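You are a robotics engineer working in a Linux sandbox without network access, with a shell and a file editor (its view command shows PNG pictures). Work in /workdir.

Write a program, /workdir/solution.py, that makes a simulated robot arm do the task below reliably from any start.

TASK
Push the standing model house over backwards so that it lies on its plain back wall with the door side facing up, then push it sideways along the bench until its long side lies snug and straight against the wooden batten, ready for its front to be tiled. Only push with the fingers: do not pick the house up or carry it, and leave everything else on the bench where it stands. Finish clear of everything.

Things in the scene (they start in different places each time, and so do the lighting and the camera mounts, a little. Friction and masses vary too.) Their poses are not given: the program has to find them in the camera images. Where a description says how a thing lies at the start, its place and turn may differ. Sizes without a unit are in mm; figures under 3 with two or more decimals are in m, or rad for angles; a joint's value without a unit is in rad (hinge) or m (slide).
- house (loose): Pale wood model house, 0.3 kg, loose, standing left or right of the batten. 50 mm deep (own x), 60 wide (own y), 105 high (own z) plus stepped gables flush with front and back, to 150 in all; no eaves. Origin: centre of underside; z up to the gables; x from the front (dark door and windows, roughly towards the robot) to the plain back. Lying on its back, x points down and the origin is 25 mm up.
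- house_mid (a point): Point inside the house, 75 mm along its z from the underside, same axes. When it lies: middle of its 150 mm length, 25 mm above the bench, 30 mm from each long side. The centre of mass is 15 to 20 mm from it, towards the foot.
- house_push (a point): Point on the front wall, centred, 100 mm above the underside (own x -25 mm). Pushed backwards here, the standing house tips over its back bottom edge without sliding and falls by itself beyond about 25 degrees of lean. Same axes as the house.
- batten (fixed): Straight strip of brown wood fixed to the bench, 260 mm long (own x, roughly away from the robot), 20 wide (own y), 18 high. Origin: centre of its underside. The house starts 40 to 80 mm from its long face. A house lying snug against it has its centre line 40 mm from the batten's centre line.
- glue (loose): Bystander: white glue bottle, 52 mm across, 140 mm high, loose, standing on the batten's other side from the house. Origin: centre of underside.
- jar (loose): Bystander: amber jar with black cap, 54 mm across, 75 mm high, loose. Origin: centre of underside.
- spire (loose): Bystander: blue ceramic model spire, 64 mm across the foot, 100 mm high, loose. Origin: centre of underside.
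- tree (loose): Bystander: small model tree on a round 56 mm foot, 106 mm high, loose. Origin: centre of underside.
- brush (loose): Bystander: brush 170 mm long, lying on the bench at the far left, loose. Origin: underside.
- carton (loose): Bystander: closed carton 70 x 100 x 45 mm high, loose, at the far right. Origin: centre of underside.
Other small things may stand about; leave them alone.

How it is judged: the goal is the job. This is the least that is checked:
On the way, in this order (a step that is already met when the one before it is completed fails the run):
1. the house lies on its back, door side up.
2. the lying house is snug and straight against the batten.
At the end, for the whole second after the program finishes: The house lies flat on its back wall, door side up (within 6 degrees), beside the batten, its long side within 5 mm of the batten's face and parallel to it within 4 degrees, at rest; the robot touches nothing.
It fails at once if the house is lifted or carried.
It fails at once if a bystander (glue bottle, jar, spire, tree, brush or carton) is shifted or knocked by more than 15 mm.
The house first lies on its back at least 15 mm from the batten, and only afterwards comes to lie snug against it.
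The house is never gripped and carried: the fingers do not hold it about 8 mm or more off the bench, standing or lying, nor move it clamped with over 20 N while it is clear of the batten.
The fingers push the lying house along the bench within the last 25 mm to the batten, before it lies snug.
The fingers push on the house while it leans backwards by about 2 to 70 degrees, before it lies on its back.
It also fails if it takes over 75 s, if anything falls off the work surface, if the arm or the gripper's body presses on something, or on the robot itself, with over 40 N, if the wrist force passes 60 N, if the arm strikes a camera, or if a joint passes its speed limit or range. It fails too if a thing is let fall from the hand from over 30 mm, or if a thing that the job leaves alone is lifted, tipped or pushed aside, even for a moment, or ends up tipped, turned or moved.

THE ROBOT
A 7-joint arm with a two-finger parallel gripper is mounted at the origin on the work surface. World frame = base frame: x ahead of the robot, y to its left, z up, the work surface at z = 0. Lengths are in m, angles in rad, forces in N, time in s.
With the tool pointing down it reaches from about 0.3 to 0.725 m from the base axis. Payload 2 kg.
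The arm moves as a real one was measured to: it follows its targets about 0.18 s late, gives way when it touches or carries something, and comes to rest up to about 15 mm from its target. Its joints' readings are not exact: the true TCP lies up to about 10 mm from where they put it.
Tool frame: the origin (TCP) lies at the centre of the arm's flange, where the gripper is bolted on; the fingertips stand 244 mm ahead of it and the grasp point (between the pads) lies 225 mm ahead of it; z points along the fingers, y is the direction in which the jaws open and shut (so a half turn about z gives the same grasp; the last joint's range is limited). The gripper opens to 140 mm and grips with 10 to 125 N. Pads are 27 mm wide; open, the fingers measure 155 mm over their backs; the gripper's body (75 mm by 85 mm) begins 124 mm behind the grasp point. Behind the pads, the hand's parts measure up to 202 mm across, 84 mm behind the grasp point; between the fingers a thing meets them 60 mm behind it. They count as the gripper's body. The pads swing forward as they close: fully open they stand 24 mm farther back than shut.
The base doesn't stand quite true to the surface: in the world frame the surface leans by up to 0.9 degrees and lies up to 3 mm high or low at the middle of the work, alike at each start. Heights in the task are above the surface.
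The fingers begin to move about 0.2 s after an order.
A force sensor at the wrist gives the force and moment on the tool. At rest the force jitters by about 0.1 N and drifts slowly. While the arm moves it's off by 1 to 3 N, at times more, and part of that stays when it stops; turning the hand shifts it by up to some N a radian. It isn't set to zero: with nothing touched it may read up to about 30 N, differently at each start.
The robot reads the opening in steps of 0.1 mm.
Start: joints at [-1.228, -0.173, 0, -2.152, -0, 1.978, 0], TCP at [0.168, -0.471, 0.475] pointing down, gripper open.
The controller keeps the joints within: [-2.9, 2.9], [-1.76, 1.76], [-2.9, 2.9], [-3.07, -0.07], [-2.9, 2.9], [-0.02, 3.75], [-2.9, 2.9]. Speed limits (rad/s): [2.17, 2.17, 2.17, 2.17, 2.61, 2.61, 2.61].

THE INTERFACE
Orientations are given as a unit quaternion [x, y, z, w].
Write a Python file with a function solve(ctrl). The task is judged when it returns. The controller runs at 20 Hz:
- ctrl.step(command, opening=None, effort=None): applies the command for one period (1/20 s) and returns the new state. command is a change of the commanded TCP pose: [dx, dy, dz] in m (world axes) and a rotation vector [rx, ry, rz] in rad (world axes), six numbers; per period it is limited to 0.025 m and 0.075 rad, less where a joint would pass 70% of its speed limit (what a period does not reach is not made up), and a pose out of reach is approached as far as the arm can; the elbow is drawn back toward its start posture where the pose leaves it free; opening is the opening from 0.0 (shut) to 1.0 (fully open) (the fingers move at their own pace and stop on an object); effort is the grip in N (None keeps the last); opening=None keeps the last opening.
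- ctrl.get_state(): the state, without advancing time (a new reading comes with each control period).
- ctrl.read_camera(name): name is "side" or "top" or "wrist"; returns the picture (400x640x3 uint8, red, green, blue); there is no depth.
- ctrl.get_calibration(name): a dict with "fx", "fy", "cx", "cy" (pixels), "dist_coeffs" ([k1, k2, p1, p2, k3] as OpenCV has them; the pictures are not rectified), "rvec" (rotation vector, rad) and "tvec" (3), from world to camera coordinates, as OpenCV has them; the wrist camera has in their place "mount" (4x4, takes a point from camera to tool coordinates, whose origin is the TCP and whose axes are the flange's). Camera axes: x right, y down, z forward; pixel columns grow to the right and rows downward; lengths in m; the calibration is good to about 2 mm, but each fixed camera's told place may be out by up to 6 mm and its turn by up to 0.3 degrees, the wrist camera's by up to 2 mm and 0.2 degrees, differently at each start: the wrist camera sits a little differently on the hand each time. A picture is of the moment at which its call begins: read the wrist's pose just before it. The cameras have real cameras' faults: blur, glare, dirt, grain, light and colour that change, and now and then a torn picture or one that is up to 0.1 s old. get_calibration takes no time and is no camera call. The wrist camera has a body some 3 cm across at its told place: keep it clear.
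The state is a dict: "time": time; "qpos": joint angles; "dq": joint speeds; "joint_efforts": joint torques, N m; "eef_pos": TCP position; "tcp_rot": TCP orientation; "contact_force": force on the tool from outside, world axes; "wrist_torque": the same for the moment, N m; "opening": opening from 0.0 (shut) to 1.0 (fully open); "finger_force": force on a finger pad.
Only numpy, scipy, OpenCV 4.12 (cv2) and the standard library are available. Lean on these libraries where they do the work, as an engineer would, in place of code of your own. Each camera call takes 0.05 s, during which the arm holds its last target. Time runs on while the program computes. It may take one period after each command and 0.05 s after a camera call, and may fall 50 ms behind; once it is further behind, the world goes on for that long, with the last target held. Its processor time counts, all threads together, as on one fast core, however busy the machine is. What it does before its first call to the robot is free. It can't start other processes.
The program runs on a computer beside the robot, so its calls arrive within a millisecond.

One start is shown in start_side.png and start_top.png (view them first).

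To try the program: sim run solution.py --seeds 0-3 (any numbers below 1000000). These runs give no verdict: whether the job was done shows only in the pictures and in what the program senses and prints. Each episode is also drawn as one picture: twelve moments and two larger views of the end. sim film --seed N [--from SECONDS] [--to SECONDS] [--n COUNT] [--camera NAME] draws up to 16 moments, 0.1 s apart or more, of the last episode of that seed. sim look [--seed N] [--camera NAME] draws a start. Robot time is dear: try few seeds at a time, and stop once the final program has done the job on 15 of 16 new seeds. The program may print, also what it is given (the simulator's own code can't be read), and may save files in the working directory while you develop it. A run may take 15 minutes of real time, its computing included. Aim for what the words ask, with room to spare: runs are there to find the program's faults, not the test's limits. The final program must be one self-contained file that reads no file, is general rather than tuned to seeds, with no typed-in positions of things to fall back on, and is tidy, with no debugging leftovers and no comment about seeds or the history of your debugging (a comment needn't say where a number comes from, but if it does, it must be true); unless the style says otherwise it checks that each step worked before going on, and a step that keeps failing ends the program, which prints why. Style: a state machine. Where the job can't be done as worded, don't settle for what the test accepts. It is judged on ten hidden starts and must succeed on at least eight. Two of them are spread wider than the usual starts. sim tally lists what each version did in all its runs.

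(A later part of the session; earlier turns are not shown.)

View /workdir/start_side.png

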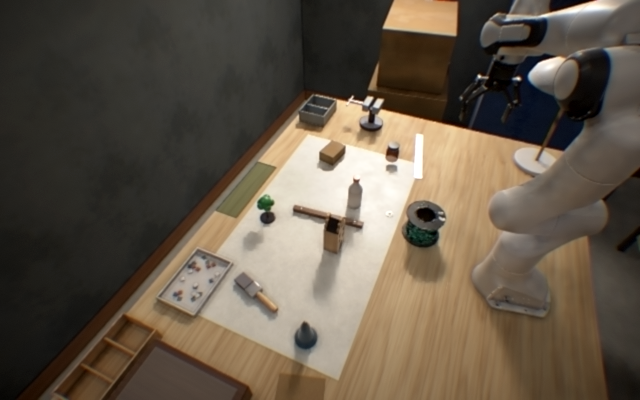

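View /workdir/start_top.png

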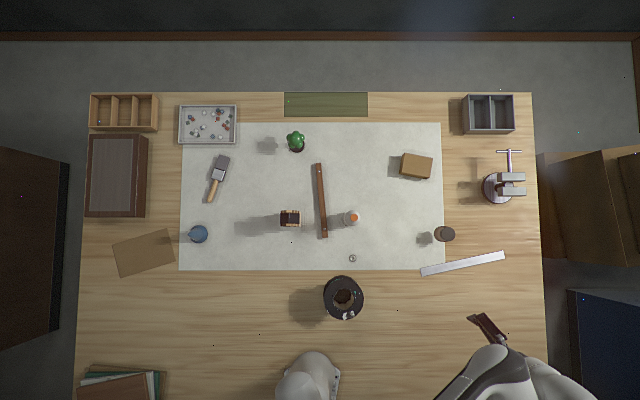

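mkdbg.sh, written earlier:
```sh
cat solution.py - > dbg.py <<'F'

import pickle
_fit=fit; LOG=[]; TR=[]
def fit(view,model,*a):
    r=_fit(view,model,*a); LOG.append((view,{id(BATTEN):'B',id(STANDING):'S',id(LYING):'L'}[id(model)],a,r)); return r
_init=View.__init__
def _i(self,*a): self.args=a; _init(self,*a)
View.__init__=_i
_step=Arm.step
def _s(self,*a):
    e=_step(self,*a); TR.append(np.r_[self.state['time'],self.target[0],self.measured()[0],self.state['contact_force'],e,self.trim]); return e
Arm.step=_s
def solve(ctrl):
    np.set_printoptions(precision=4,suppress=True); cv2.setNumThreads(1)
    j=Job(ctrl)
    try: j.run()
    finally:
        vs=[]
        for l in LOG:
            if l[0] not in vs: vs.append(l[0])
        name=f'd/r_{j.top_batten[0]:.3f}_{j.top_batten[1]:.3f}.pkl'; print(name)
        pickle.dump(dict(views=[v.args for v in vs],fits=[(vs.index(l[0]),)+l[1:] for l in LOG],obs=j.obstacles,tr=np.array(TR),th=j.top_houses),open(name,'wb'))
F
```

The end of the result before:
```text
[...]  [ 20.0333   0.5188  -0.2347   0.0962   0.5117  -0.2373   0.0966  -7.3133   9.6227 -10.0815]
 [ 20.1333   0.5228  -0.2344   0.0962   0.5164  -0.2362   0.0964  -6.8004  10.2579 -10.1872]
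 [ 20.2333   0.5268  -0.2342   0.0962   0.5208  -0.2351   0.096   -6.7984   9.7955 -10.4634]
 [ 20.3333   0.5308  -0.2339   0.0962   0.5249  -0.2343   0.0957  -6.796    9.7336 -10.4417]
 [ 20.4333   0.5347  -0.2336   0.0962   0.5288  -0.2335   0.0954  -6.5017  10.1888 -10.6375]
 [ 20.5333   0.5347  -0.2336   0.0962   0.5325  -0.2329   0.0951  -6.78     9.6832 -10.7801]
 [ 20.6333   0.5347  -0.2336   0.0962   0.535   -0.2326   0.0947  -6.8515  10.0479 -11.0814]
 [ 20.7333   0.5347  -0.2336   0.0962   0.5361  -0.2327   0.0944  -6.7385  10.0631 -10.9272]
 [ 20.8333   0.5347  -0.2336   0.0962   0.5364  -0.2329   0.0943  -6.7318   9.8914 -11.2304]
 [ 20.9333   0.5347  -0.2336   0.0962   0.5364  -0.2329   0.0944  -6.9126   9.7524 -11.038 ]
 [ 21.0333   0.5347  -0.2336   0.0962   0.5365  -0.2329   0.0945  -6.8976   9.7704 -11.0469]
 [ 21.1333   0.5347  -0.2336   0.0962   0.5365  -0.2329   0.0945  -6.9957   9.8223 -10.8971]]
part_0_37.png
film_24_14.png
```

```bash
cd /workdir; python3 -c "
import cv2,numpy as np
a=cv2.imread('pics/part_0_37.png');print(a.shape);h,w=a.shape[0]//4,a.shape[1]//4
o=[cv2.resize(a[i*h+int(.25*h):i*h+int(.6*h),j*w+int(.42*w):j*w+int(.68*w)],None,fx=5,fy=5,interpolation=cv2.INTER_CUBIC) for i in range(4) for j in range(4)]
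cv2.imwrite('m.png',np.vstack([np.hstack(o[i:i+4]) for i in range(0,16,4)]))"
```

View /workdir/m.png

```text
(900, 1200, 3)
```

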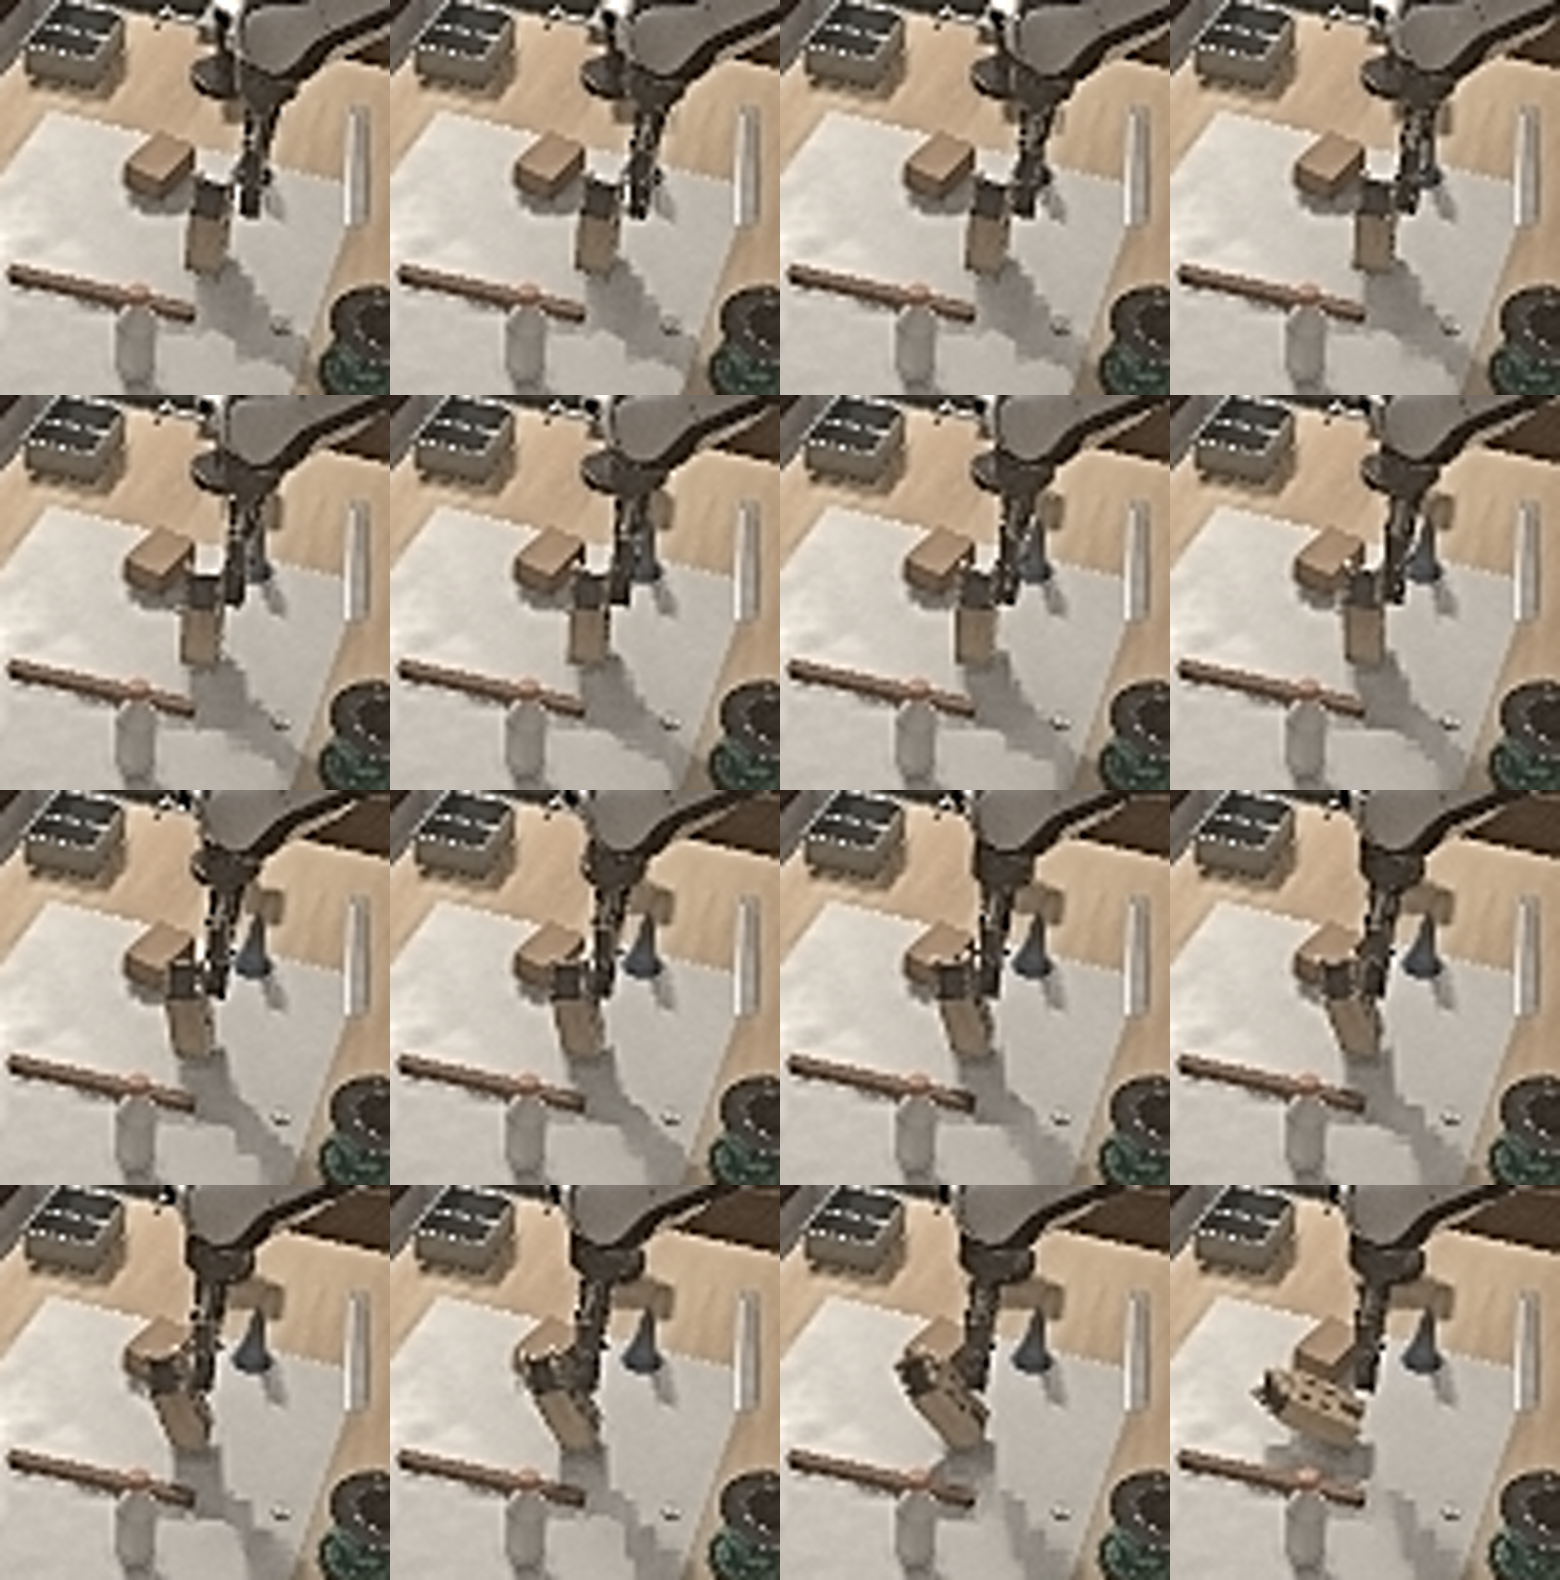

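```bash
cd /workdir; python3 - <<'E'
import re
s=open('solution.py').read()
def rep(a,b):
    global s
    assert s.count(a)==1,(a,s.count(a)); s=s.replace(a,b)
s=re.sub(r'\n *print\("DBG.*','',s)
rep('''def box(xs''','''def carried(pose, old, new):
    """The pose that stands to the new frame as the given one stands to the old."""
    ahead, left, _ = to_local(old, pose[[0, 1, 3]])
    return offset(new, ahead, left, pose[2] - old[2])


def box(xs''')
rep("z, z + 14)","z, z + 15)")
rep("SKID = 5 * MM ","SKID = 8 * MM ")
rep("LEAST_ROOM = 3 * MM\n","LEAST_ROOM = 3 * MM           # with less, the house is not tipped\nPUSH_REACH = 0.755            # of the fingertips from the base axis, down at the bench\n")
a=s.index('def room_to_tip');b=s.index('def slide_start')
s=s[:a]+'''def snug_pose(batten, lying):
    """Where the sideways push leaves the lying house."""
    along = to_local(batten, to_world(lying, [PUSH_CENTRE, 0, 0]))[0] - PUSH_CENTRE
    return offset(batten, along, side_of(batten, lying) * (BATTEN_HALF_WIDTH + HALF_WIDTH))


def room_to_push(batten, lying, obstacles):
    """Least clearance from bystanders of the lying house and the fingers, on their way."""
    ends = [to_world(pose, LYING_OUTLINE) for pose in (lying, snug_pose(batten, lying))]
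    fingers = finger_outline(push_start(batten, lying), PUSH_OPENING)
    return min(clearance(obstacles, *ends), clearance(obstacles, fingers))


def room_to_tip(batten, house, obstacles):
    """Room for the fall and the push that follows.  The gap to the batten and the arm's
    reach count as ENOUGH_ROOM when they are just at their limits."""
    lying = offset(house, HALF_DEPTH + SKID)
    spare_gap = gaps(batten, lying, LYING_OUTLINE).min() - LANDING_GAP
    spare_reach = PUSH_REACH - np.linalg.norm(push_start(batten, lying)[:2])
    return min(room_to_push(batten, lying, obstacles), min(spare_gap, spare_reach) + ENOUGH_ROOM)


'''+s[b:]
rep("REACH = 0.72\n","LOOK_REACH = 0.72             # of the flange from the base axis, at the height of a look\n")
rep("min(1.0, REACH /","min(1.0, LOOK_REACH /")
a=s.index('    def travel(');b=s.index('# ------------------------------------------------------------- state machine')
s=s[:a]+'''    def path(self, tip, rotation, shares):
        """Poses at the given shares of the straight way from the target to a new pose."""
        start, start_rotation = self.target
        ends = [start_rotation, start_rotation if rotation is None else rotation]
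        return zip(start + np.outer(shares, tip - start), Slerp([0, 1], Rotation.concatenate(ends))(shares))

    def travel(self, tip, rotation=None, speed=0.19):
        """A smooth straight move through free space, at a mean speed."""
        turn = 0.0 if rotation is None else (rotation * self.target[1].inv()).magnitude()
        seconds = max(np.linalg.norm(tip - self.target[0]) / speed, turn / self.TURN_RATE, 0.5)
        shares = 0.5 - 0.5 * np.cos(np.linspace(0, np.pi, int(seconds / PERIOD) + 2)[1:])
        for pose in self.path(tip, rotation, shares):
            self.step(*pose, 0.0)

    def feel(self, tip, speed, limit, rest_force, rotation=None):
        """A slow straight move; stops and returns True if resisted with the limit force."""
        way = tip - self.target[0]
        length = np.linalg.norm(way)
        for pose in self.path(tip, rotation, np.linspace(0, 1, int(length / (speed * PERIOD)) + 2)[1:]):
            self.step(*pose, 0.12)
            if (rest_force - self.force()) @ way / length > limit:
                return True
        return False


'''+s[b:]
rep("trails its target\n","trails its target\n    TURN_RATE = 0.65          # mean, in free space\n")
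rep('''SAFE_HEIGHT = 0.20            # of the shut fingertips, above everything on the bench
TIP_HEIGHT = 100 * MM
TIP_STROKE = 60 * MM          # leans the house to about 35 degrees
''','''SAFE_HEIGHT = 185 * MM        # of the shut fingertips, above everything on the bench
TIP_HEIGHT = 93 * MM          # at the start of the tipping stroke; contact is near 100 mm
TIP_STROKE = [(42 * MM, 25 * MM), (38 * MM, 0.0)]   # legs (ahead, up), to a lean of about 33 degrees
''')
rep("10 * DEG, 4 * DEG","9 * DEG, 4 * DEG            # so that only the tips touch the house")
rep("LAST_START = 63.0 ","OUTLINE_ERROR = 5 * MM        # by which a bystander's outline may be drawn too large\nLAST_START = 62.0 ")
rep('"tip": "survey"','"tip": "inspect"')
a=s.index('    def survey(self)');b=s.index('        self.house = house\n        if self.obstacles is None')
s=s[:a]+'''    def survey(self):
        """Measures the standing house from above and decides whether it has room to fall."""
        along, left, _ = to_local(self.batten, self.house[[0, 1, 3]])
        view = self.look(offset(self.batten, along + 0.03, left - np.sign(left) * 0.03), 0.47)
        house, match = fit(view, STANDING, self.house, 24 * MM, 25 * DEG)
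        if match < GOOD_MATCH:
            if self.obstacles is None:      # never seen from close by: try the next likely place
                self.top_houses.append(self.top_houses.pop(0))
                self.house = carried(self.top_houses[0], self.top_batten, self.batten)
            raise StepFailed("the wrist camera does not show a standing house")
'''+s[b:]
rep("self.stroke(start, stroke, 0.04)","self.stroke(start, [(stroke, 0.0)])")
a=s.index('    def tip(self)');b=s.index('            if match < GOOD_MATCH:\n                raise StepFailed("the wrist camera does not show the house lying')
s=s[:a]+'''    def tip(self):
        """Pushes high on the front wall until the house falls on its back.  The fingers
        rise with the wall at first: held down by their friction, the house would slide."""
        start = offset(self.house, -HALF_DEPTH - STAND_OFF - PAD_HALF_WIDTH)
        self.house = offset(self.house, HALF_DEPTH + SKID)
        self.lower(start, TIP_HEIGHT, 0.0, start[2], 0.0)
        self.stroke(start, TIP_STROKE)
        self.arm.hold(0.4)
        self.rise()
        return "inspect"

    def inspect(self):
        """Checks from above that the house lies door up, and measures its gap to the batten."""
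        along, left, _ = to_local(self.batten, to_world(self.house, [PUSH_CENTRE, 0, 0]))
        view = self.look(offset(self.batten, along, left / 2, np.sign(left) * np.pi / 2), 0.43)
        house, match = fit(view, LYING, self.house, 36 * MM, 25 * DEG)
        if match < GOOD_MATCH:
            house, match = fit(view, STANDING, self.house, 60 * MM, 25 * DEG)
'''+s[b:]
a=s.index('    def push(self)');b=s.index('        # The error of the joint')
s=s[:a]+'''    def push(self):
        """Pushes the lying house with both fingers until the batten stops it."""
        if room_to_push(self.batten, self.house, self.obstacles) < -OUTLINE_ERROR:
            raise StepFailed("a bystander is in the way of the sideways push")
        start = push_start(self.batten, self.house)
        stroke = gaps(self.batten, self.house, LONG_SIDES).max() - 2 * HALF_WIDTH + STAND_OFF

'''+s[b:]
rep('''        self.house = offset(self.batten, along, np.sign(left) * (BATTEN_HALF_WIDTH + HALF_WIDTH))
''','''        self.house = snug_pose(self.batten, self.house)
''')
a=s.index('        self.arm.await_fingers()\n        return self.wrist_view()');b=s.index('    def withdraw')
s=s[:a]+'''        self.arm.await_fingers()
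        view = self.wrist_view()

        batten, match = fit(view, BATTEN, np.r_[self.batten[:3], 0.0], 27 * MM, 3 * DEG, 10 * MM)
        if match < GOOD_MATCH:
            raise StepFailed("the wrist camera does not show the batten")
        if self.obstacles is not None:
            self.obstacles = to_world(batten, to_local(self.batten, self.obstacles))
        self.house, self.batten = carried(self.house, self.batten, batten), batten
        return view

    def lower(self, start, height, opening, tool_yaw, lean):
        """Brings the fingertips down to a height above a pose, leaning back from its heading."""
        self.arm.opening = opening / FULL_OPENING
        rotation = hand_rotation(tool_yaw, lean * np.cos(tool_yaw - start[2]))
        tip = to_world(start, height * UP) + rotation.apply(SWING_BACK * self.arm.opening ** 2 * UP)
        self.arm.travel(np.array([tip[0], tip[1], SAFE_HEIGHT]), hand_rotation(tool_yaw))
        self.arm.await_fingers()
        self.descend(tip, rotation)

    def descend(self, tip, rotation=None):
        self.arm.settle()
        rest = self.arm.force()
        if (self.arm.feel(tip + 15 * MM * UP, 0.08, BUMP_FORCE, rest, rotation)
                or self.arm.feel(tip, 0.035, BUMP_FORCE, rest)):
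            raise StepFailed("the fingers met something on the way down")
        self.arm.settle()

    def stroke(self, start, legs):
        """Pushes along a pose's heading, by legs (ahead, up), against the loose house only."""
        rest = self.arm.force()
        for ahead, up in legs:
            if self.arm.feel(self.arm.target[0] + ahead * heading(start[2]) + up * UP, 0.04, BUMP_FORCE, rest):
                self.withdraw(start)
                raise StepFailed("the push was blocked")
        self.arm.hold(0.3)

'''+s[b:]
rep('''with tool x along its yaw."""''','''with tool x along its yaw.
        Measures the batten in it, and moves what is known of the rest along with it."""''')
rep("SAFE_HEIGHT]), speed=0.2)","SAFE_HEIGHT]), speed=0.15)")
open('solution.py','w').write(s)
E
mv d/r_*.pkl d/old; python3 rep.py $(ls d/old/*.pkl) | cut -c7-; sh mkdbg.sh; for s in 37 3 16; do sim run dbg.py --seeds $s; done; python3 num.py d/r_*.pkl
```

```text
r_0.488_0.153.pkl z 7.2 0.49 0.36 [-57.8  99. ] [-54.4  96.9] room 14 None 0.17
r_0.586_-0.052.pkl z 1.4 0.50 0.48 [ -68.5 -112. ] [ -65.8 -113. ] room 62 None 0.18
r_0.623_-0.099.pkl z -2.6 0.36 0.38 [ -83.3 -110.8] [ -77.6 -112.4] room -9 [ 11.1 -35.   17.1] 0.50
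r_0.641_-0.097.pkl z 0.0 0.50 0.44 [ -61.9 -110.6] [ -60.5 -113.3] room -16 [   9.1 -130.    14.3] 0.63
r_0.651_-0.036.pkl z 4.1 0.48 0.52 [-66.5 115. ] [-64.2 109.7] room -30 [  0.  -50.   19.3] 0.63
r_0.652_-0.070.pkl z 4.2 0.49 0.39 [-75.3  92.3] [-73.8  89.4] room -21 [  0.  -40.   17.7] 0.51
r_0.653_-0.069.pkl z 4.0 0.49 0.40 [-75.6  92.6] [-73.8  89.4] room -20 [  0.  -40.   18.8] 0.52
r_0.688_0.047.pkl z 6.6 0.48 0.41 [-66.3 104.8] [-65.7 100.9] room 37 None 0.22
r_0.708_0.017.pkl z 4.5 0.41 0.37 [-89.8 -91.8] [-90.  -95.6] room -48 [  0.  -90.   16.6] 0.54
s_0.488_0.153.pkl z 7.8 0.48 0.36 [-57.6  99.1] [-54.4  96.9] room 14 None 0.17
s_0.511_-0.038.pkl z 3.1 0.46 0.39 [-86.1 113.9] [-83.2 110.4] room 38 None 0.19
s_0.542_0.077.pkl z 7.2 0.52 0.46 [-64.9 114.4] [-63.9 112. ] room 29 None 0.18
s_0.556_0.063.pkl z 6.0 0.41 0.41 [-65.5 112.7] [-60.9 110.1] room 27 None 0.19
s_0.557_-0.048.pkl z 5.4 0.42 0.35 [-62.1 113.5] [-60.9 111.5] room 24 None 0.19
s_0.580_-0.081.pkl z 1.9 0.45 0.38 [ -62.4 -102. ] [ -61.8 -105.3] room 25 None 0.18
s_0.593_0.064.pkl z 6.1 0.47 0.38 [-69.2 109.6] [-64.  107.7] room 38 None 0.25
s_0.623_-0.099.pkl z 0.5 0.37 0.37 [ -81.3 -110.1] [ -77.6 -112.4] room -8 [10.3 35.  16.2] 0.56
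s_0.638_-0.033.pkl z 6.1 0.42 0.51 [-84.   99.9] [-75.6  99.5] room -11 [  0.  -30.   19.3] 0.49
s_0.649_-0.106.pkl z 0.0 0.34 0.47 [ -51.3 -106.5] [ -50.7 -109.5] room 21 None 0.17
s_0.650_-0.037.pkl z 4.6 0.48 0.52 [-66.7 115. ] [-64.2 109.7] room -30 [  0.  -50.   19.3] 0.58
s_0.685_-0.036.pkl z 0.8 0.37 0.41 [-80.1 -97.2] [ -79.3 -102.6] room 5 [  0.  -15.   19.6] 0.52
seed 37: ran (41.35 s, 1.65 s of it while the program computed)
  peaks (forces smoothed over 0.04 s; joint_speed as a share of its limit): {'wrist_N': 7.66, 'joint_speed': 0.46}
  printed:
    standing house: match 0.38, room to fall -9 mm
    sliding it -35 mm, turning it 11 deg
    standing house: match 0.41, room to fall 16 mm
    lying house: match 0.42, gap 72.5 to 72.6 mm, -0.1 deg off parallel
    lying house: match 0.44, gap -0.3 to -0.1 mm, -0.1 deg off parallel
    d/r_0.623_-0.099.pkl
seed 37 drawn, picture: /workdir/pics/film_25_37.png
1 run
seed 3: ran (43.68 s, 1.57 s of it while the program computed)
  peaks (forces smoothed over 0.04 s; joint_speed as a share of its limit): {'wrist_N': 7.63, 'joint_speed': 0.42}
  printed:
    standing house: match 0.44, room to fall -16 mm
    sliding it -130 mm, turning it 9 deg
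    standing house: match 0.42, room to fall 14 mm
    lying house: match 0.43, gap 70.8 to 71.3 mm, -0.3 deg off parallel
    lying house: match 0.44, gap -0.6 to 0.4 mm, -0.6 deg off parallel
    d/r_0.640_-0.097.pkl
seed 3 drawn, picture: /workdir/pics/film_26_3.png
1 run
seed 16: ran (44.68 s, 1.68 s of it while the program computed)
  peaks (forces smoothed over 0.04 s; joint_speed as a share of its limit): {'wrist_N': 8.14, 'joint_speed': 0.5}
  printed:
    standing house: match 0.38, room to fall -48 mm
    sliding it -90 mm, turning it 0 deg
    standing house: match 0.35, room to fall 15 mm
    lying house: match 0.40, gap 48.5 to 63.1 mm, 8.0 deg off parallel
    lying house: match 0.47, gap -0.0 to 0.2 mm, 0.1 deg off parallel
    d/r_0.709_0.018.pkl
seed 16 drawn, picture: /workdir/pics/film_27_16.png
1 run
d/r_0.623_-0.099.pkl
  S in batten [ -82.  -110.7] -10.8 vs guess [-4.5  1.3] -6.8 0.38
  S in batten [-121.5 -110.4] -0.6 vs guess [-4.5  0.4] -0.6 0.41
  L in batten [ -87.3 -112.5] -0.1 vs guess [ 1.2 -1.7] 0.6 0.42
  L in batten [ -86.7 -109. ] 0.1 vs guess [0.6 3.5] 0.2 0.41
  L in batten [-90.6 -39.7] -0.1 vs guess [-3.3  0.3] -0.1 0.44
  final clearance 99.9
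d/r_0.640_-0.097.pkl
  S in batten [ -61.7 -110.9] -8.6 vs guess [-1.3  1.8] -1.6 0.44
  S in batten [-189.5 -106.1] -1.4 vs guess [2.2 4.8] -1.4 0.42
  L in batten [-160.8 -110.8] -0.3 vs guess [-4.2 -4. ] 1.1 0.43
  L in batten [-159.5 -105.2] -0.3 vs guess [1.3 5.6] -0.0 0.41
  L in batten [-161.9  -39.4] -0.6 vs guess [-1.1  0.6] -0.6 0.44
  final clearance 110.3
d/r_0.709_0.018.pkl
  S in batten [-90.4 -92.8] 8.4 vs guess [-0.2  2.8] 1.0 0.38
  S in batten [-178.2 -104.5] 7.6 vs guess [1.4 1.2] -0.8 0.35
  L in batten [-148.9 -102.8] 8.0 vs guess [-3.6 -2.2] 0.4 0.4
  L in batten [-150.3  -98.6] 8.4 vs guess [-0.8  4.4] 0.4 0.38
  L in batten [-148.8  -40.2] 0.1 vs guess [ 0.6 -0.2] 0.1 0.47
  final clearance 18.1
```

```bash
cd /workdir; python3 -c "
import pickle,numpy as np
np.set_printoptions(precision=4,suppress=True,linewidth=190)
t=pickle.load(open('d/old/r_0.641_-0.097.pkl','rb'))['tr'];t=t[(t[:,0]>26)&(t[:,0]<34)][::8];print(np.c_[t[:,0],np.hypot(t[:,1],t[:,2]),t[:,3],t[:,10:]])"
python3 - <<'E'
s=open('solution.py').read()
def rep(a,b):
    global s
    assert s.count(a)==1,(a,s.count(a)); s=s.replace(a,b)
rep("PUSH_REACH = 0.755","PUSH_REACH = 0.770")
rep('''            if abs(distance) < least or abs(foot + WALL_HEIGHT / 2) > BATTEN_HALF_LENGTH - 10 * MM:
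''','''            overhang = max(0.0, -foot - BATTEN_HALF_LENGTH, foot + WALL_HEIGHT - BATTEN_HALF_LENGTH)
            if abs(distance) < least or overhang > 0.4 * WALL_HEIGHT:
''')
rep("options.append((min(room, GOOD_ROOM) - 0.05 * abs(distance), (yaw, distance), room))","merit = min(room, GOOD_ROOM) - 0.05 * abs(distance) - 0.2 * overhang\n            options.append((merit, (yaw, distance), room))")
rep('''"""The shortest slide (yaw, distance) that gives the house room to fall, and that room."""''','''"""The best slide (yaw, distance) and the room it gives.  Room counts most, then keeping
    the whole long side along the batten, then a short way."""''')
open('solution.py','w').write(s)
E
python3 rep.py $(ls d/old/r_*.pkl) | cut -c7-; cat solution.py | sed -n '/^# --* planning/,$p'; awk 'length>110' solution.py; python3 -m pyflakes solution.py
```

```text
[[26.3     0.721   0.2025  0.0037  0.009   0.0015  0.0397 -0.0258 -0.0036  0.0084 -0.0028  0.0024 -0.0178  0.0296 -0.0242]
 [26.7     0.7679  0.2002  0.0126  0.0081 -0.0032  0.0551 -0.0408  0.0146  0.0084 -0.0028  0.0024 -0.0178  0.0296 -0.0242]
 [27.1     0.7721  0.2     0.0204  0.      0.0153  0.0671 -0.063   0.0238  0.0151 -0.0028  0.0077  0.002   0.009  -0.0168]
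 [27.5     0.7721  0.2     0.0066 -0.0016 -0.0077  0.0318 -0.0005  0.0167  0.0281 -0.0052  0.0046  0.0677 -0.0195  0.0063]
 [27.9     0.7721  0.2     0.0068 -0.0007  0.0053 -0.0083  0.0037  0.0016  0.03   -0.0051  0.0052  0.0665 -0.0158  0.0161]
 [28.3     0.7721  0.1955  0.0035 -0.0025  0.0007 -0.0089  0.0148 -0.0022  0.03   -0.0079  0.0086  0.0551 -0.0039  0.0143]
 [28.7     0.7721  0.1596 -0.0027 -0.0003 -0.0011 -0.0005  0.0146 -0.0052  0.0295 -0.0093  0.0076  0.0496  0.0102  0.0107]
 [29.1     0.7721  0.1237 -0.0042  0.0007  0.0028 -0.0041  0.004   0.0002  0.0252 -0.0093  0.0102  0.0473  0.0182  0.0082]
 [29.5     0.7721  0.0877 -0.0005  0.0006 -0.0014 -0.0055 -0.0013  0.0034  0.0232 -0.0085  0.0101  0.0425  0.0191  0.0106]
 [29.9     0.7721  0.0518  0.002  -0.0015 -0.0004 -0.0063 -0.0034  0.0027  0.0242 -0.009   0.0095  0.037   0.0162  0.0136]
 [30.3     0.7721  0.0215  0.0043 -0.0027 -0.005  -0.0029 -0.0039  0.0003  0.0275 -0.0114  0.0066  0.032   0.0127  0.015 ]
 [30.7     0.7721  0.0098  0.003  -0.0017 -0.0009  0.0017 -0.0042 -0.0014  0.03   -0.0132  0.0037  0.0317  0.0089  0.0144]
 [31.1     0.7721  0.0098  0.0021 -0.0012 -0.0007  0.0043 -0.0028 -0.0025  0.03   -0.0141  0.0032  0.0346  0.0064  0.0127]
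 [31.5     0.7721  0.0098  0.0022  0.0002 -0.0008  0.0011 -0.0003  0.0007  0.03   -0.0148  0.0023  0.0381  0.005   0.0115]
 [31.9     0.7721  0.0098  0.0021  0.0001 -0.0003 -0.0007  0.0003  0.0002  0.03   -0.0144  0.0015  0.0378  0.0052  0.0126]
 [32.3     0.7696  0.0098  0.0013 -0.0011  0.0001 -0.0007  0.0015 -0.0023  0.03   -0.0147  0.0016  0.0374  0.0057  0.0115]
 [32.7     0.7649  0.0098 -0.0029  0.0026  0.004  -0.0073  0.0077 -0.0129  0.0287 -0.0133  0.0033  0.0328  0.0112  0.0042]
 [33.1     0.7604  0.0098 -0.0031  0.0013  0.0025 -0.0031  0.0049 -0.0215  0.0254 -0.0115  0.0073  0.0271  0.0176 -0.0158]
 [33.5     0.7561  0.0098 -0.0004  0.0008 -0.      0.0003 -0.0004 -0.0041  0.024  -0.0105  0.0079  0.0264  0.0193 -0.0268]
 [33.9     0.752   0.0098  0.0008  0.0007 -0.0002  0.0015 -0.0019  0.0018  0.0243 -0.0099  0.0078  0.0274  0.0179 -0.0266]]
r_0.488_0.153.pkl z 7.2 0.49 0.36 [-57.8  99. ] [-54.4  96.9] room 14 None 0.22
r_0.586_-0.052.pkl z 1.4 0.50 0.48 [ -68.5 -112. ] [ -65.8 -113. ] room 62 None 0.23
r_0.623_-0.099.pkl z -2.6 0.36 0.38 [ -83.3 -110.8] [ -77.6 -112.4] room -9 [ 11.1 -35.   17.1] 0.72
r_0.641_-0.097.pkl z 0.0 0.50 0.44 [ -61.9 -110.6] [ -60.5 -113.3] room -16 [15.1 40.  14.3] 0.69
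r_0.651_-0.036.pkl z 4.1 0.48 0.52 [-66.5 115. ] [-64.2 109.7] room -30 [  0.  -50.   19.3] 0.86
r_0.652_-0.070.pkl z 4.2 0.49 0.39 [-75.3  92.3] [-73.8  89.4] room -21 [  0.  -40.   17.7] 0.74
r_0.653_-0.069.pkl z 4.0 0.49 0.40 [-75.6  92.6] [-73.8  89.4] room -20 [  0.  -40.   18.8] 0.73
r_0.688_0.047.pkl z 6.6 0.48 0.41 [-66.3 104.8] [-65.7 100.9] room 44 None 0.22
r_0.708_0.017.pkl z 4.5 0.41 0.37 [-89.8 -91.8] [-90.  -95.6] room -48 [  0.  -90.   16.6] 0.74
# ------------------------------------------------------------------ planning

PAD_HALF_WIDTH = 13.5 * MM
STAND_OFF = 12 * MM           # from the pads to the wall, before a push
SLIDE_OPENING = 30 * MM
PUSH_OPENING = 66 * MM
PUSH_CENTRE = 56 * MM         # from the foot of the lying house; near its centre of mass
SKID = 8 * MM                 # of the house's foot as it lands
LANDING_GAP = 22 * MM         # least predicted gap to the batten after the fall
ENOUGH_ROOM = 10 * MM         # clearance from bystanders that needs no slide
GOOD_ROOM = 16 * MM           # clearance that a slide aims for
LEAST_ROOM = 3 * MM           # with less, the house is not tipped
PUSH_REACH = 0.770            # of the fingertips from the base axis, down at the bench

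STANDING_OUTLINE = box((-HALF_DEPTH, HALF_DEPTH), (-HALF_WIDTH, HALF_WIDTH))
LYING_OUTLINE = np.vstack(LYING.solids)
LONG_SIDES = box((0, WALL_HEIGHT), (-HALF_WIDTH, HALF_WIDTH))


def side_of(batten, house):
    """+1 if the house is left of the batten, -1 if right."""
    return np.sign(to_local(batten, house[[0, 1, 3]])[1])


def gaps(batten, house, outline):
    """Distance of each point of the house's outline from the batten's face."""
    return side_of(batten, house) * to_local(batten, to_world(house, outline))[:, 1] - BATTEN_HALF_WIDTH


def clearance(obstacles, *outlines):
    """Distance from the outlines' convex hull to the nearest obstacle; negative inside."""
    planes = ConvexHull(np.vstack(outlines)[:, :2]).equations
    return (obstacles[:, :2] @ planes[:, :2].T + planes[:, 2]).max(1).min(initial=1.0)


def push_start(batten, lying):
    """Pose of the fingertips, heading for the batten, where the sideways push begins."""
    side = side_of(batten, lying)
    along = to_local(batten, to_world(lying, [PUSH_CENTRE, 0, 0]))[0]
    away = BATTEN_HALF_WIDTH + gaps(batten, lying, LONG_SIDES).max() + STAND_OFF + PAD_HALF_WIDTH
    return offset(batten, along, side * away, -side * np.pi / 2)


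def finger_outline(pose, opening):
    """Bench area under the fingers, which lean back a little, at a pose of their tips."""
    half = opening / 2 + 10 * MM
    return to_world(pose, box((-PAD_HALF_WIDTH - 6 * MM, PAD_HALF_WIDTH), (-half, half)))


def snug_pose(batten, lying):
    """Where the sideways push leaves the lying house."""
    along = to_local(batten, to_world(lying, [PUSH_CENTRE, 0, 0]))[0] - PUSH_CENTRE
    return offset(batten, along, side_of(batten, lying) * (BATTEN_HALF_WIDTH + HALF_WIDTH))


def room_to_push(batten, lying, obstacles):
    """Least clearance from bystanders of the lying house and the fingers, on their way."""
    ends = [to_world(pose, LYING_OUTLINE) for pose in (lying, snug_pose(batten, lying))]
    fingers = finger_outline(push_start(batten, lying), PUSH_OPENING)
    return min(clearance(obstacles, *ends), clearance(obstacles, fingers))


def room_to_tip(batten, house, obstacles):
    """Room for the fall and the push that follows.  The gap to the batten and the arm's
    reach count as ENOUGH_ROOM when they are just at their limits."""
    lying = offset(house, HALF_DEPTH + SKID)
    spare_gap = gaps(batten, lying, LYING_OUTLINE).min() - LANDING_GAP
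    spare_reach = PUSH_REACH - np.linalg.norm(push_start(batten, lying)[:2])
    return min(room_to_push(batten, lying, obstacles), min(spare_gap, spare_reach) + ENOUGH_ROOM)


def slide_start(house, yaw, distance):
    """Pose of the fingertips behind the wall that is pushed to slide the house along yaw."""
    facing = np.array([house[0], house[1], yaw + (np.pi if distance < 0 else 0), house[3]])
    corners = to_local(facing, to_world(house, STANDING_OUTLINE))
    wall_left = corners[np.argsort(corners[:, 0])[:2], 1].mean()
    return offset(facing, corners[:, 0].min() - STAND_OFF - PAD_HALF_WIDTH, wall_left)


def slide_goal(house, yaw, distance):
    return offset(np.array([house[0], house[1], yaw, house[3]]), distance)


def plan_slide(batten, house, obstacles):
    """The best slide (yaw, distance) and the room it gives.  Room counts most, then keeping
    the whole long side along the batten, then a short way."""
    side = side_of(batten, house)
    options = []
    for yaw in [house[2]] + [batten[2] + side * away * DEG for away in (-6, 0, 6)]:
        least = 15 * MM + abs(yaw - house[2]) / DEG * 1.5 * MM    # turning takes some travel
        for distance in np.arange(-130, 61, 5) * MM:
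            goal = slide_goal(house, yaw, distance)
            foot = to_local(batten, to_world(goal, [HALF_DEPTH, 0, 0]))[0]
            overhang = max(0.0, -foot - BATTEN_HALF_LENGTH, foot + WALL_HEIGHT - BATTEN_HALF_LENGTH)
            if abs(distance) < least or overhang > 0.4 * WALL_HEIGHT:
                continue
            room = min(room_to_tip(batten, goal, obstacles),
                       clearance(obstacles, to_world(house, STANDING_OUTLINE), to_world(goal, STANDING_OUTLINE)),
                       clearance(obstacles, finger_outline(slide_start(house, yaw, distance), SLIDE_OPENING)))
            merit = min(room, GOOD_ROOM) - 0.05 * abs(distance) - 0.2 * overhang
            options.append((merit, (yaw, distance), room))
    return max(options, key=lambda option: option[0], default=(0.0, None, -1.0))[1:]


# ----------------------------------------------------------------------- arm

PERIOD = 0.05
FINGER_LENGTH = 244 * MM      # flange to the tips of the shut fingers
FULL_OPENING = 140 * MM
SWING_BACK = 24 * MM          # of the tips, when fully open
LOOK_REACH = 0.72             # of the flange from the base axis, at the height of a look


def hand_rotation(yaw, lean=0.0):
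    """Fingers down, tool x along yaw; a positive lean puts the tips ahead of the wrist."""
    return Rotation.from_euler("ZYX", [yaw, -lean, np.pi])


class Arm:
    """Moves the point between the shut fingertips, and trims out the arm's tracking error."""

    LAG = 4                   # periods by which the arm trails its target
    TURN_RATE = 0.65          # mean, in free space

    def __init__(self, ctrl):
        self.ctrl = ctrl
        self.state = ctrl.get_state()
        self.opening = 1.0
        self.target = self.measured()
        self.commanded = (self.state["eef_pos"], self.target[1])
        self.past = deque([self.target] * self.LAG, self.LAG)
        self.trim = np.zeros(6)
        self.forces = deque([self.state["contact_force"]], 3)

    def measured(self):
        rotation = Rotation.from_quat(self.state["tcp_rot"])
        return self.state["eef_pos"] + rotation.apply(FINGER_LENGTH * UP), rotation

    def force(self):
        return np.mean(self.forces, 0)

    def step(self, tip, rotation, gain):
        """Aims at a pose for one period; returns the tracking error (place, turn)."""
        self.target = (tip, rotation)
        aim = Rotation.from_rotvec(self.trim[3:]) * rotation
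        flange = tip + self.trim[:3] - aim.apply(FINGER_LENGTH * UP)
        change = np.r_[flange - self.commanded[0], (aim * self.commanded[1].inv()).as_rotvec()]
        self.state = self.ctrl.step(change, self.opening)
        self.commanded = (flange, aim)
        self.forces.append(self.state["contact_force"])
        (due_tip, due_rotation), (now_tip, now_rotation) = self.past[0], self.measured()
        self.past.append(self.target)
        error = np.r_[due_tip - now_tip, (due_rotation * now_rotation.inv()).as_rotvec()]
        limit = np.repeat([30 * MM, 4 * DEG], 3)
        self.trim = np.clip(self.trim + gain * error, -limit, limit)
        return error

    def hold(self, seconds):
        for _ in range(round(seconds / PERIOD)):
            self.step(*self.target, 0.0)

    def await_fingers(self):
        for _ in range(50):
            if abs(self.state["opening"] - self.opening) < 0.02:
                return
            self.hold(PERIOD)
        raise StepFailed("the fingers do not reach their opening")

    def settle(self):
        """Waits until the tips are on target, or as near as the arm will bring them."""
        self.hold(self.LAG * PERIOD)
        for _ in range(25):
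            error = self.step(*self.target, 0.15)
            if np.linalg.norm(error[:3]) < 1.5 * MM and np.linalg.norm(error[3:]) < 1.0 * DEG:
                return
        if np.linalg.norm(error[:3]) > 8 * MM:
            raise StepFailed("the arm cannot reach its target")

    def path(self, tip, rotation, shares):
        """Poses at the given shares of the straight way from the target to a new pose."""
        start, start_rotation = self.target
        ends = [start_rotation, start_rotation if rotation is None else rotation]
        return zip(start + np.outer(shares, tip - start), Slerp([0, 1], Rotation.concatenate(ends))(shares))

    def travel(self, tip, rotation=None, speed=0.19):
        """A smooth straight move through free space, at a mean speed."""
        turn = 0.0 if rotation is None else (rotation * self.target[1].inv()).magnitude()
        seconds = max(np.linalg.norm(tip - self.target[0]) / speed, turn / self.TURN_RATE, 0.5)
        shares = 0.5 - 0.5 * np.cos(np.linspace(0, np.pi, int(seconds / PERIOD) + 2)[1:])
        for pose in self.path(tip, rotation, shares):
            self.step(*pose, 0.0)

    def feel(self, tip, speed, limit, rest_force, rotation=None):
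        """A slow straight move; stops and returns True if resisted with the limit force."""
        way = tip - self.target[0]
        length = np.linalg.norm(way)
        for pose in self.path(tip, rotation, np.linspace(0, 1, int(length / (speed * PERIOD)) + 2)[1:]):
            self.step(*pose, 0.12)
            if (rest_force - self.force()) @ way / length > limit:
                return True
        return False


# ------------------------------------------------------------- state machine

SAFE_HEIGHT = 185 * MM        # of the shut fingertips, above everything on the bench
TIP_HEIGHT = 93 * MM          # at the start of the tipping stroke; contact is near 100 mm
TIP_STROKE = [(42 * MM, 25 * MM), (38 * MM, 0.0)]   # legs (ahead, up), to a lean of about 33 degrees
LOW_HEIGHT = 15 * MM          # pushed this low, the house slides and does not roll
CLOSE_LOOK_HEIGHT = 65 * MM   # just above the lying house
SLIDE_LEAN, PUSH_LEAN = 9 * DEG, 4 * DEG            # so that only the tips touch the house
PRESS_FORCE = 6.0             # tells that the house has met the batten
BUMP_FORCE = 8.0              # tells that the fingers have met something they should not
SNUG_GAP, SNUG_ANGLE = 2.5 * MM, 2 * DEG
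GOOD_MATCH = 0.22             # least edge score of a thing that is really there
ATTEMPTS = {"locate": 3, "survey": 6, "slide": 3, "tip": 3, "inspect": 6, "push": 3}
OUTLINE_ERROR = 5 * MM        # by which a bystander's outline may be drawn too large
LAST_START = 62.0             # no step begins later than this, in seconds


class Job:
    """Each state is a method that returns the name of the next one."""

    def __init__(self, ctrl):
        self.ctrl = ctrl
        self.arm = Arm(ctrl)
        self.top = None           # view from the top camera, before anything has moved
        self.top_batten = None    # poses as that view has them
        self.top_houses = []
        self.batten = None        # poses as last measured
        self.house = None
        self.obstacles = None
        self.slide_plan = None

    def run(self):
        state, tries, trouble = "locate", dict.fromkeys(ATTEMPTS, 0), "no progress"
        while state != "done":
            tries[state] += 1
            if tries[state] > ATTEMPTS[state] or self.arm.state["time"] > LAST_START:
                print(f"Giving up at '{state}', out of tries or time: {trouble}.")
                break
            try:
                state = getattr(self, state)()
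            except StepFailed as failure:
                trouble = str(failure)
                print(f"{state} failed: {trouble}")
                self.rise()
                state = {"slide": "survey", "tip": "inspect", "push": "inspect"}.get(state, state)
        self.rise()
        self.arm.hold(0.3)

    # ---- states

    def locate(self):
        """Finds the batten, and likely places of the house, with the top camera."""
        calibration = self.ctrl.get_calibration("top")
        rotation = Rotation.from_rotvec(calibration["rvec"]).as_matrix().T
        self.top = View(self.picture("top"), calibration, rotation, -rotation @ calibration["tvec"])
        self.top_batten, _ = fit(self.top, BATTEN, spot_batten(self.top), 9 * MM, 2 * DEG)
        self.top_houses = spot_houses(self.top, self.top_batten)
        self.batten, self.house = self.top_batten, self.top_houses[0]
        return "survey"

    def survey(self):
        """Measures the standing house from above and decides whether it has room to fall."""
        along, left, _ = to_local(self.batten, self.house[[0, 1, 3]])
        view = self.look(offset(self.batten, along + 0.03, left - np.sign(left) * 0.03), 0.47)
        house, match = fit(view, STANDING, self.house, 24 * MM, 25 * DEG)
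        if match < GOOD_MATCH:
            if self.obstacles is None:      # never seen from close by: try the next likely place
                self.top_houses.append(self.top_houses.pop(0))
                self.house = carried(self.top_houses[0], self.top_batten, self.batten)
            raise StepFailed("the wrist camera does not show a standing house")
        self.house = house
        if self.obstacles is None:
            self.obstacles = find_obstacles(view, self.batten, house,
                                            self.top, self.top_batten, self.top_houses[0])
        room = room_to_tip(self.batten, house, self.obstacles)
        print(f"standing house: match {match:.2f}, room to fall {room / MM:.0f} mm")
        if room >= ENOUGH_ROOM:
            return "tip"
        self.slide_plan, new_room = plan_slide(self.batten, house, self.obstacles)
        if new_room >= max(LEAST_ROOM, room + 4 * MM):
            return "slide"
        if room >= LEAST_ROOM:
            return "tip"
        raise StepFailed("the house has no room to fall, and no slide would give it any")

    def slide(self):
        """Pushes the standing house, low down, to where it has room."""
        yaw, distance = self.slide_plan
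        print(f"sliding it {distance / MM:.0f} mm, turning it {(yaw - self.house[2]) / DEG:.0f} deg")
        start, goal = slide_start(self.house, yaw, distance), slide_goal(self.house, yaw, distance)
        stroke = to_local(start, goal[[0, 1, 3]])[0] - HALF_DEPTH - PAD_HALF_WIDTH
        self.lower(start, LOW_HEIGHT, SLIDE_OPENING, yaw, SLIDE_LEAN)
        self.stroke(start, [(stroke, 0.0)])
        self.house = goal
        self.withdraw(start)
        return "survey"

    def tip(self):
        """Pushes high on the front wall until the house falls on its back.  The fingers
        rise with the wall at first: held down by their friction, the house would slide."""
        start = offset(self.house, -HALF_DEPTH - STAND_OFF - PAD_HALF_WIDTH)
        self.house = offset(self.house, HALF_DEPTH + SKID)
        self.lower(start, TIP_HEIGHT, 0.0, start[2], 0.0)
        self.stroke(start, TIP_STROKE)
        self.arm.hold(0.4)
        self.rise()
        return "inspect"

    def inspect(self):
        """Checks from above that the house lies door up, and measures its gap to the batten."""
        along, left, _ = to_local(self.batten, to_world(self.house, [PUSH_CENTRE, 0, 0]))
        view = self.look(offset(self.batten, along, left / 2, np.sign(left) * np.pi / 2), 0.43)
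        house, match = fit(view, LYING, self.house, 36 * MM, 25 * DEG)
        if match < GOOD_MATCH:
            house, match = fit(view, STANDING, self.house, 60 * MM, 25 * DEG)
            if match < GOOD_MATCH:
                raise StepFailed("the wrist camera does not show the house lying door up")
            print("the house is still standing")
            self.house = house
            return "survey"
        self.house = house
        near_side = np.sort(gaps(self.batten, house, LONG_SIDES))[:2]
        angle = house[2] - self.batten[2]
        print(f"lying house: match {match:.2f}, gap {near_side[0] / MM:.1f} to "
              f"{near_side[1] / MM:.1f} mm, {angle / DEG:.1f} deg off parallel")
        return "done" if near_side[1] < SNUG_GAP and abs(angle) < SNUG_ANGLE else "push"

    def push(self):
        """Pushes the lying house with both fingers until the batten stops it."""
        if room_to_push(self.batten, self.house, self.obstacles) < -OUTLINE_ERROR:
            raise StepFailed("a bystander is in the way of the sideways push")
        start = push_start(self.batten, self.house)
        stroke = gaps(self.batten, self.house, LONG_SIDES).max() - 2 * HALF_WIDTH + STAND_OFF

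        # The error of the joint readings changes with height, so look again from close by.
        self.lower(start, CLOSE_LOOK_HEIGHT, PUSH_OPENING, start[2] + np.pi, PUSH_LEAN)
        house, match = fit(self.wrist_view(), LYING, self.house, 15 * MM, 2 * DEG)
        if match < GOOD_MATCH:
            raise StepFailed("the wrist camera lost the house on the way down")
        correction = to_world(house, [PUSH_CENTRE, 0, 0]) - to_world(self.house, [PUSH_CENTRE, 0, 0])
        self.arm.travel(self.arm.target[0] + correction)
        self.descend(self.arm.target[0] - (CLOSE_LOOK_HEIGHT - LOW_HEIGHT) * UP)

        tip, forward, rest = self.arm.target[0], heading(start[2]), self.arm.force()
        stopped = (self.arm.feel(tip + (stroke - 6 * MM) * forward, 0.035, PRESS_FORCE, rest)
                   or self.arm.feel(tip + (stroke + 30 * MM) * forward, 0.015, PRESS_FORCE, rest))
        self.arm.hold(0.2)
        self.house = snug_pose(self.batten, self.house)
        self.withdraw(start)
        if not stopped:
            print("the fingers did not feel the batten stop the house")
        return "inspect"

    # ---- actions that the states share

    def picture(self, camera):
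        """The median of three pictures, which drops a torn one and some grain."""
        return np.median([self.ctrl.read_camera(camera) for _ in range(3)], 0).astype(np.uint8)

    def wrist_view(self):
        calibration = self.ctrl.get_calibration("wrist")
        mount = np.asarray(calibration["mount"])
        state = self.ctrl.get_state()
        axes = Rotation.from_quat(state["tcp_rot"]).as_matrix()
        return View(self.picture("wrist"), calibration, axes @ mount[:3, :3],
                    state["eef_pos"] + axes @ mount[:3, 3], FINGER_PIXELS)

    def look(self, pose, height):
        """Takes a wrist view from straight above a pose, with tool x along its yaw.
        Measures the batten in it, and moves what is known of the rest along with it."""
        rotation = hand_rotation(pose[2])
        camera = np.asarray(self.ctrl.get_calibration("wrist")["mount"])[:3, 3]
        flange = to_world(pose, height * UP) - rotation.apply(camera)
        flange[:2] *= min(1.0, LOOK_REACH / np.linalg.norm(flange[:2]))
        self.arm.opening = 1.0
        self.arm.travel(flange - FINGER_LENGTH * UP, rotation)
        self.arm.hold(0.6)
        self.arm.await_fingers()
        view = self.wrist_view()

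        batten, match = fit(view, BATTEN, np.r_[self.batten[:3], 0.0], 27 * MM, 3 * DEG, 10 * MM)
        if match < GOOD_MATCH:
            raise StepFailed("the wrist camera does not show the batten")
        if self.obstacles is not None:
            self.obstacles = to_world(batten, to_local(self.batten, self.obstacles))
        self.house, self.batten = carried(self.house, self.batten, batten), batten
        return view

    def lower(self, start, height, opening, tool_yaw, lean):
        """Brings the fingertips down to a height above a pose, leaning back from its heading."""
        self.arm.opening = opening / FULL_OPENING
        rotation = hand_rotation(tool_yaw, lean * np.cos(tool_yaw - start[2]))
        tip = to_world(start, height * UP) + rotation.apply(SWING_BACK * self.arm.opening ** 2 * UP)
        self.arm.travel(np.array([tip[0], tip[1], SAFE_HEIGHT]), hand_rotation(tool_yaw))
        self.arm.await_fingers()
        self.descend(tip, rotation)

    def descend(self, tip, rotation=None):
        self.arm.settle()
        rest = self.arm.force()
        if (self.arm.feel(tip + 15 * MM * UP, 0.08, BUMP_FORCE, rest, rotation)
                or self.arm.feel(tip, 0.035, BUMP_FORCE, rest)):
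            raise StepFailed("the fingers met something on the way down")
        self.arm.settle()

    def stroke(self, start, legs):
        """Pushes along a pose's heading, by legs (ahead, up), against the loose house only."""
        rest = self.arm.force()
        for ahead, up in legs:
            if self.arm.feel(self.arm.target[0] + ahead * heading(start[2]) + up * UP, 0.04, BUMP_FORCE, rest):
                self.withdraw(start)
                raise StepFailed("the push was blocked")
        self.arm.hold(0.3)

    def withdraw(self, start):
        """Backs off against a pose's heading until the fingers are free, then rises."""
        self.arm.travel(self.arm.measured()[0] - STAND_OFF * heading(start[2]))
        self.rise()

    def rise(self):
        tip = self.arm.target[0]
        if tip[2] < SAFE_HEIGHT - MM:
            self.arm.travel(np.array([tip[0], tip[1], SAFE_HEIGHT]), speed=0.15)


def solve(ctrl):
    cv2.setNumThreads(1)
    Job(ctrl).run()
                       clearance(obstacles, to_world(house, STANDING_OUTLINE), to_world(goal, STANDING_OUTLINE)),
            if self.arm.feel(self.arm.target[0] + ahead * heading(start[2]) + up * UP, 0.04, BUMP_FORCE, rest):
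```

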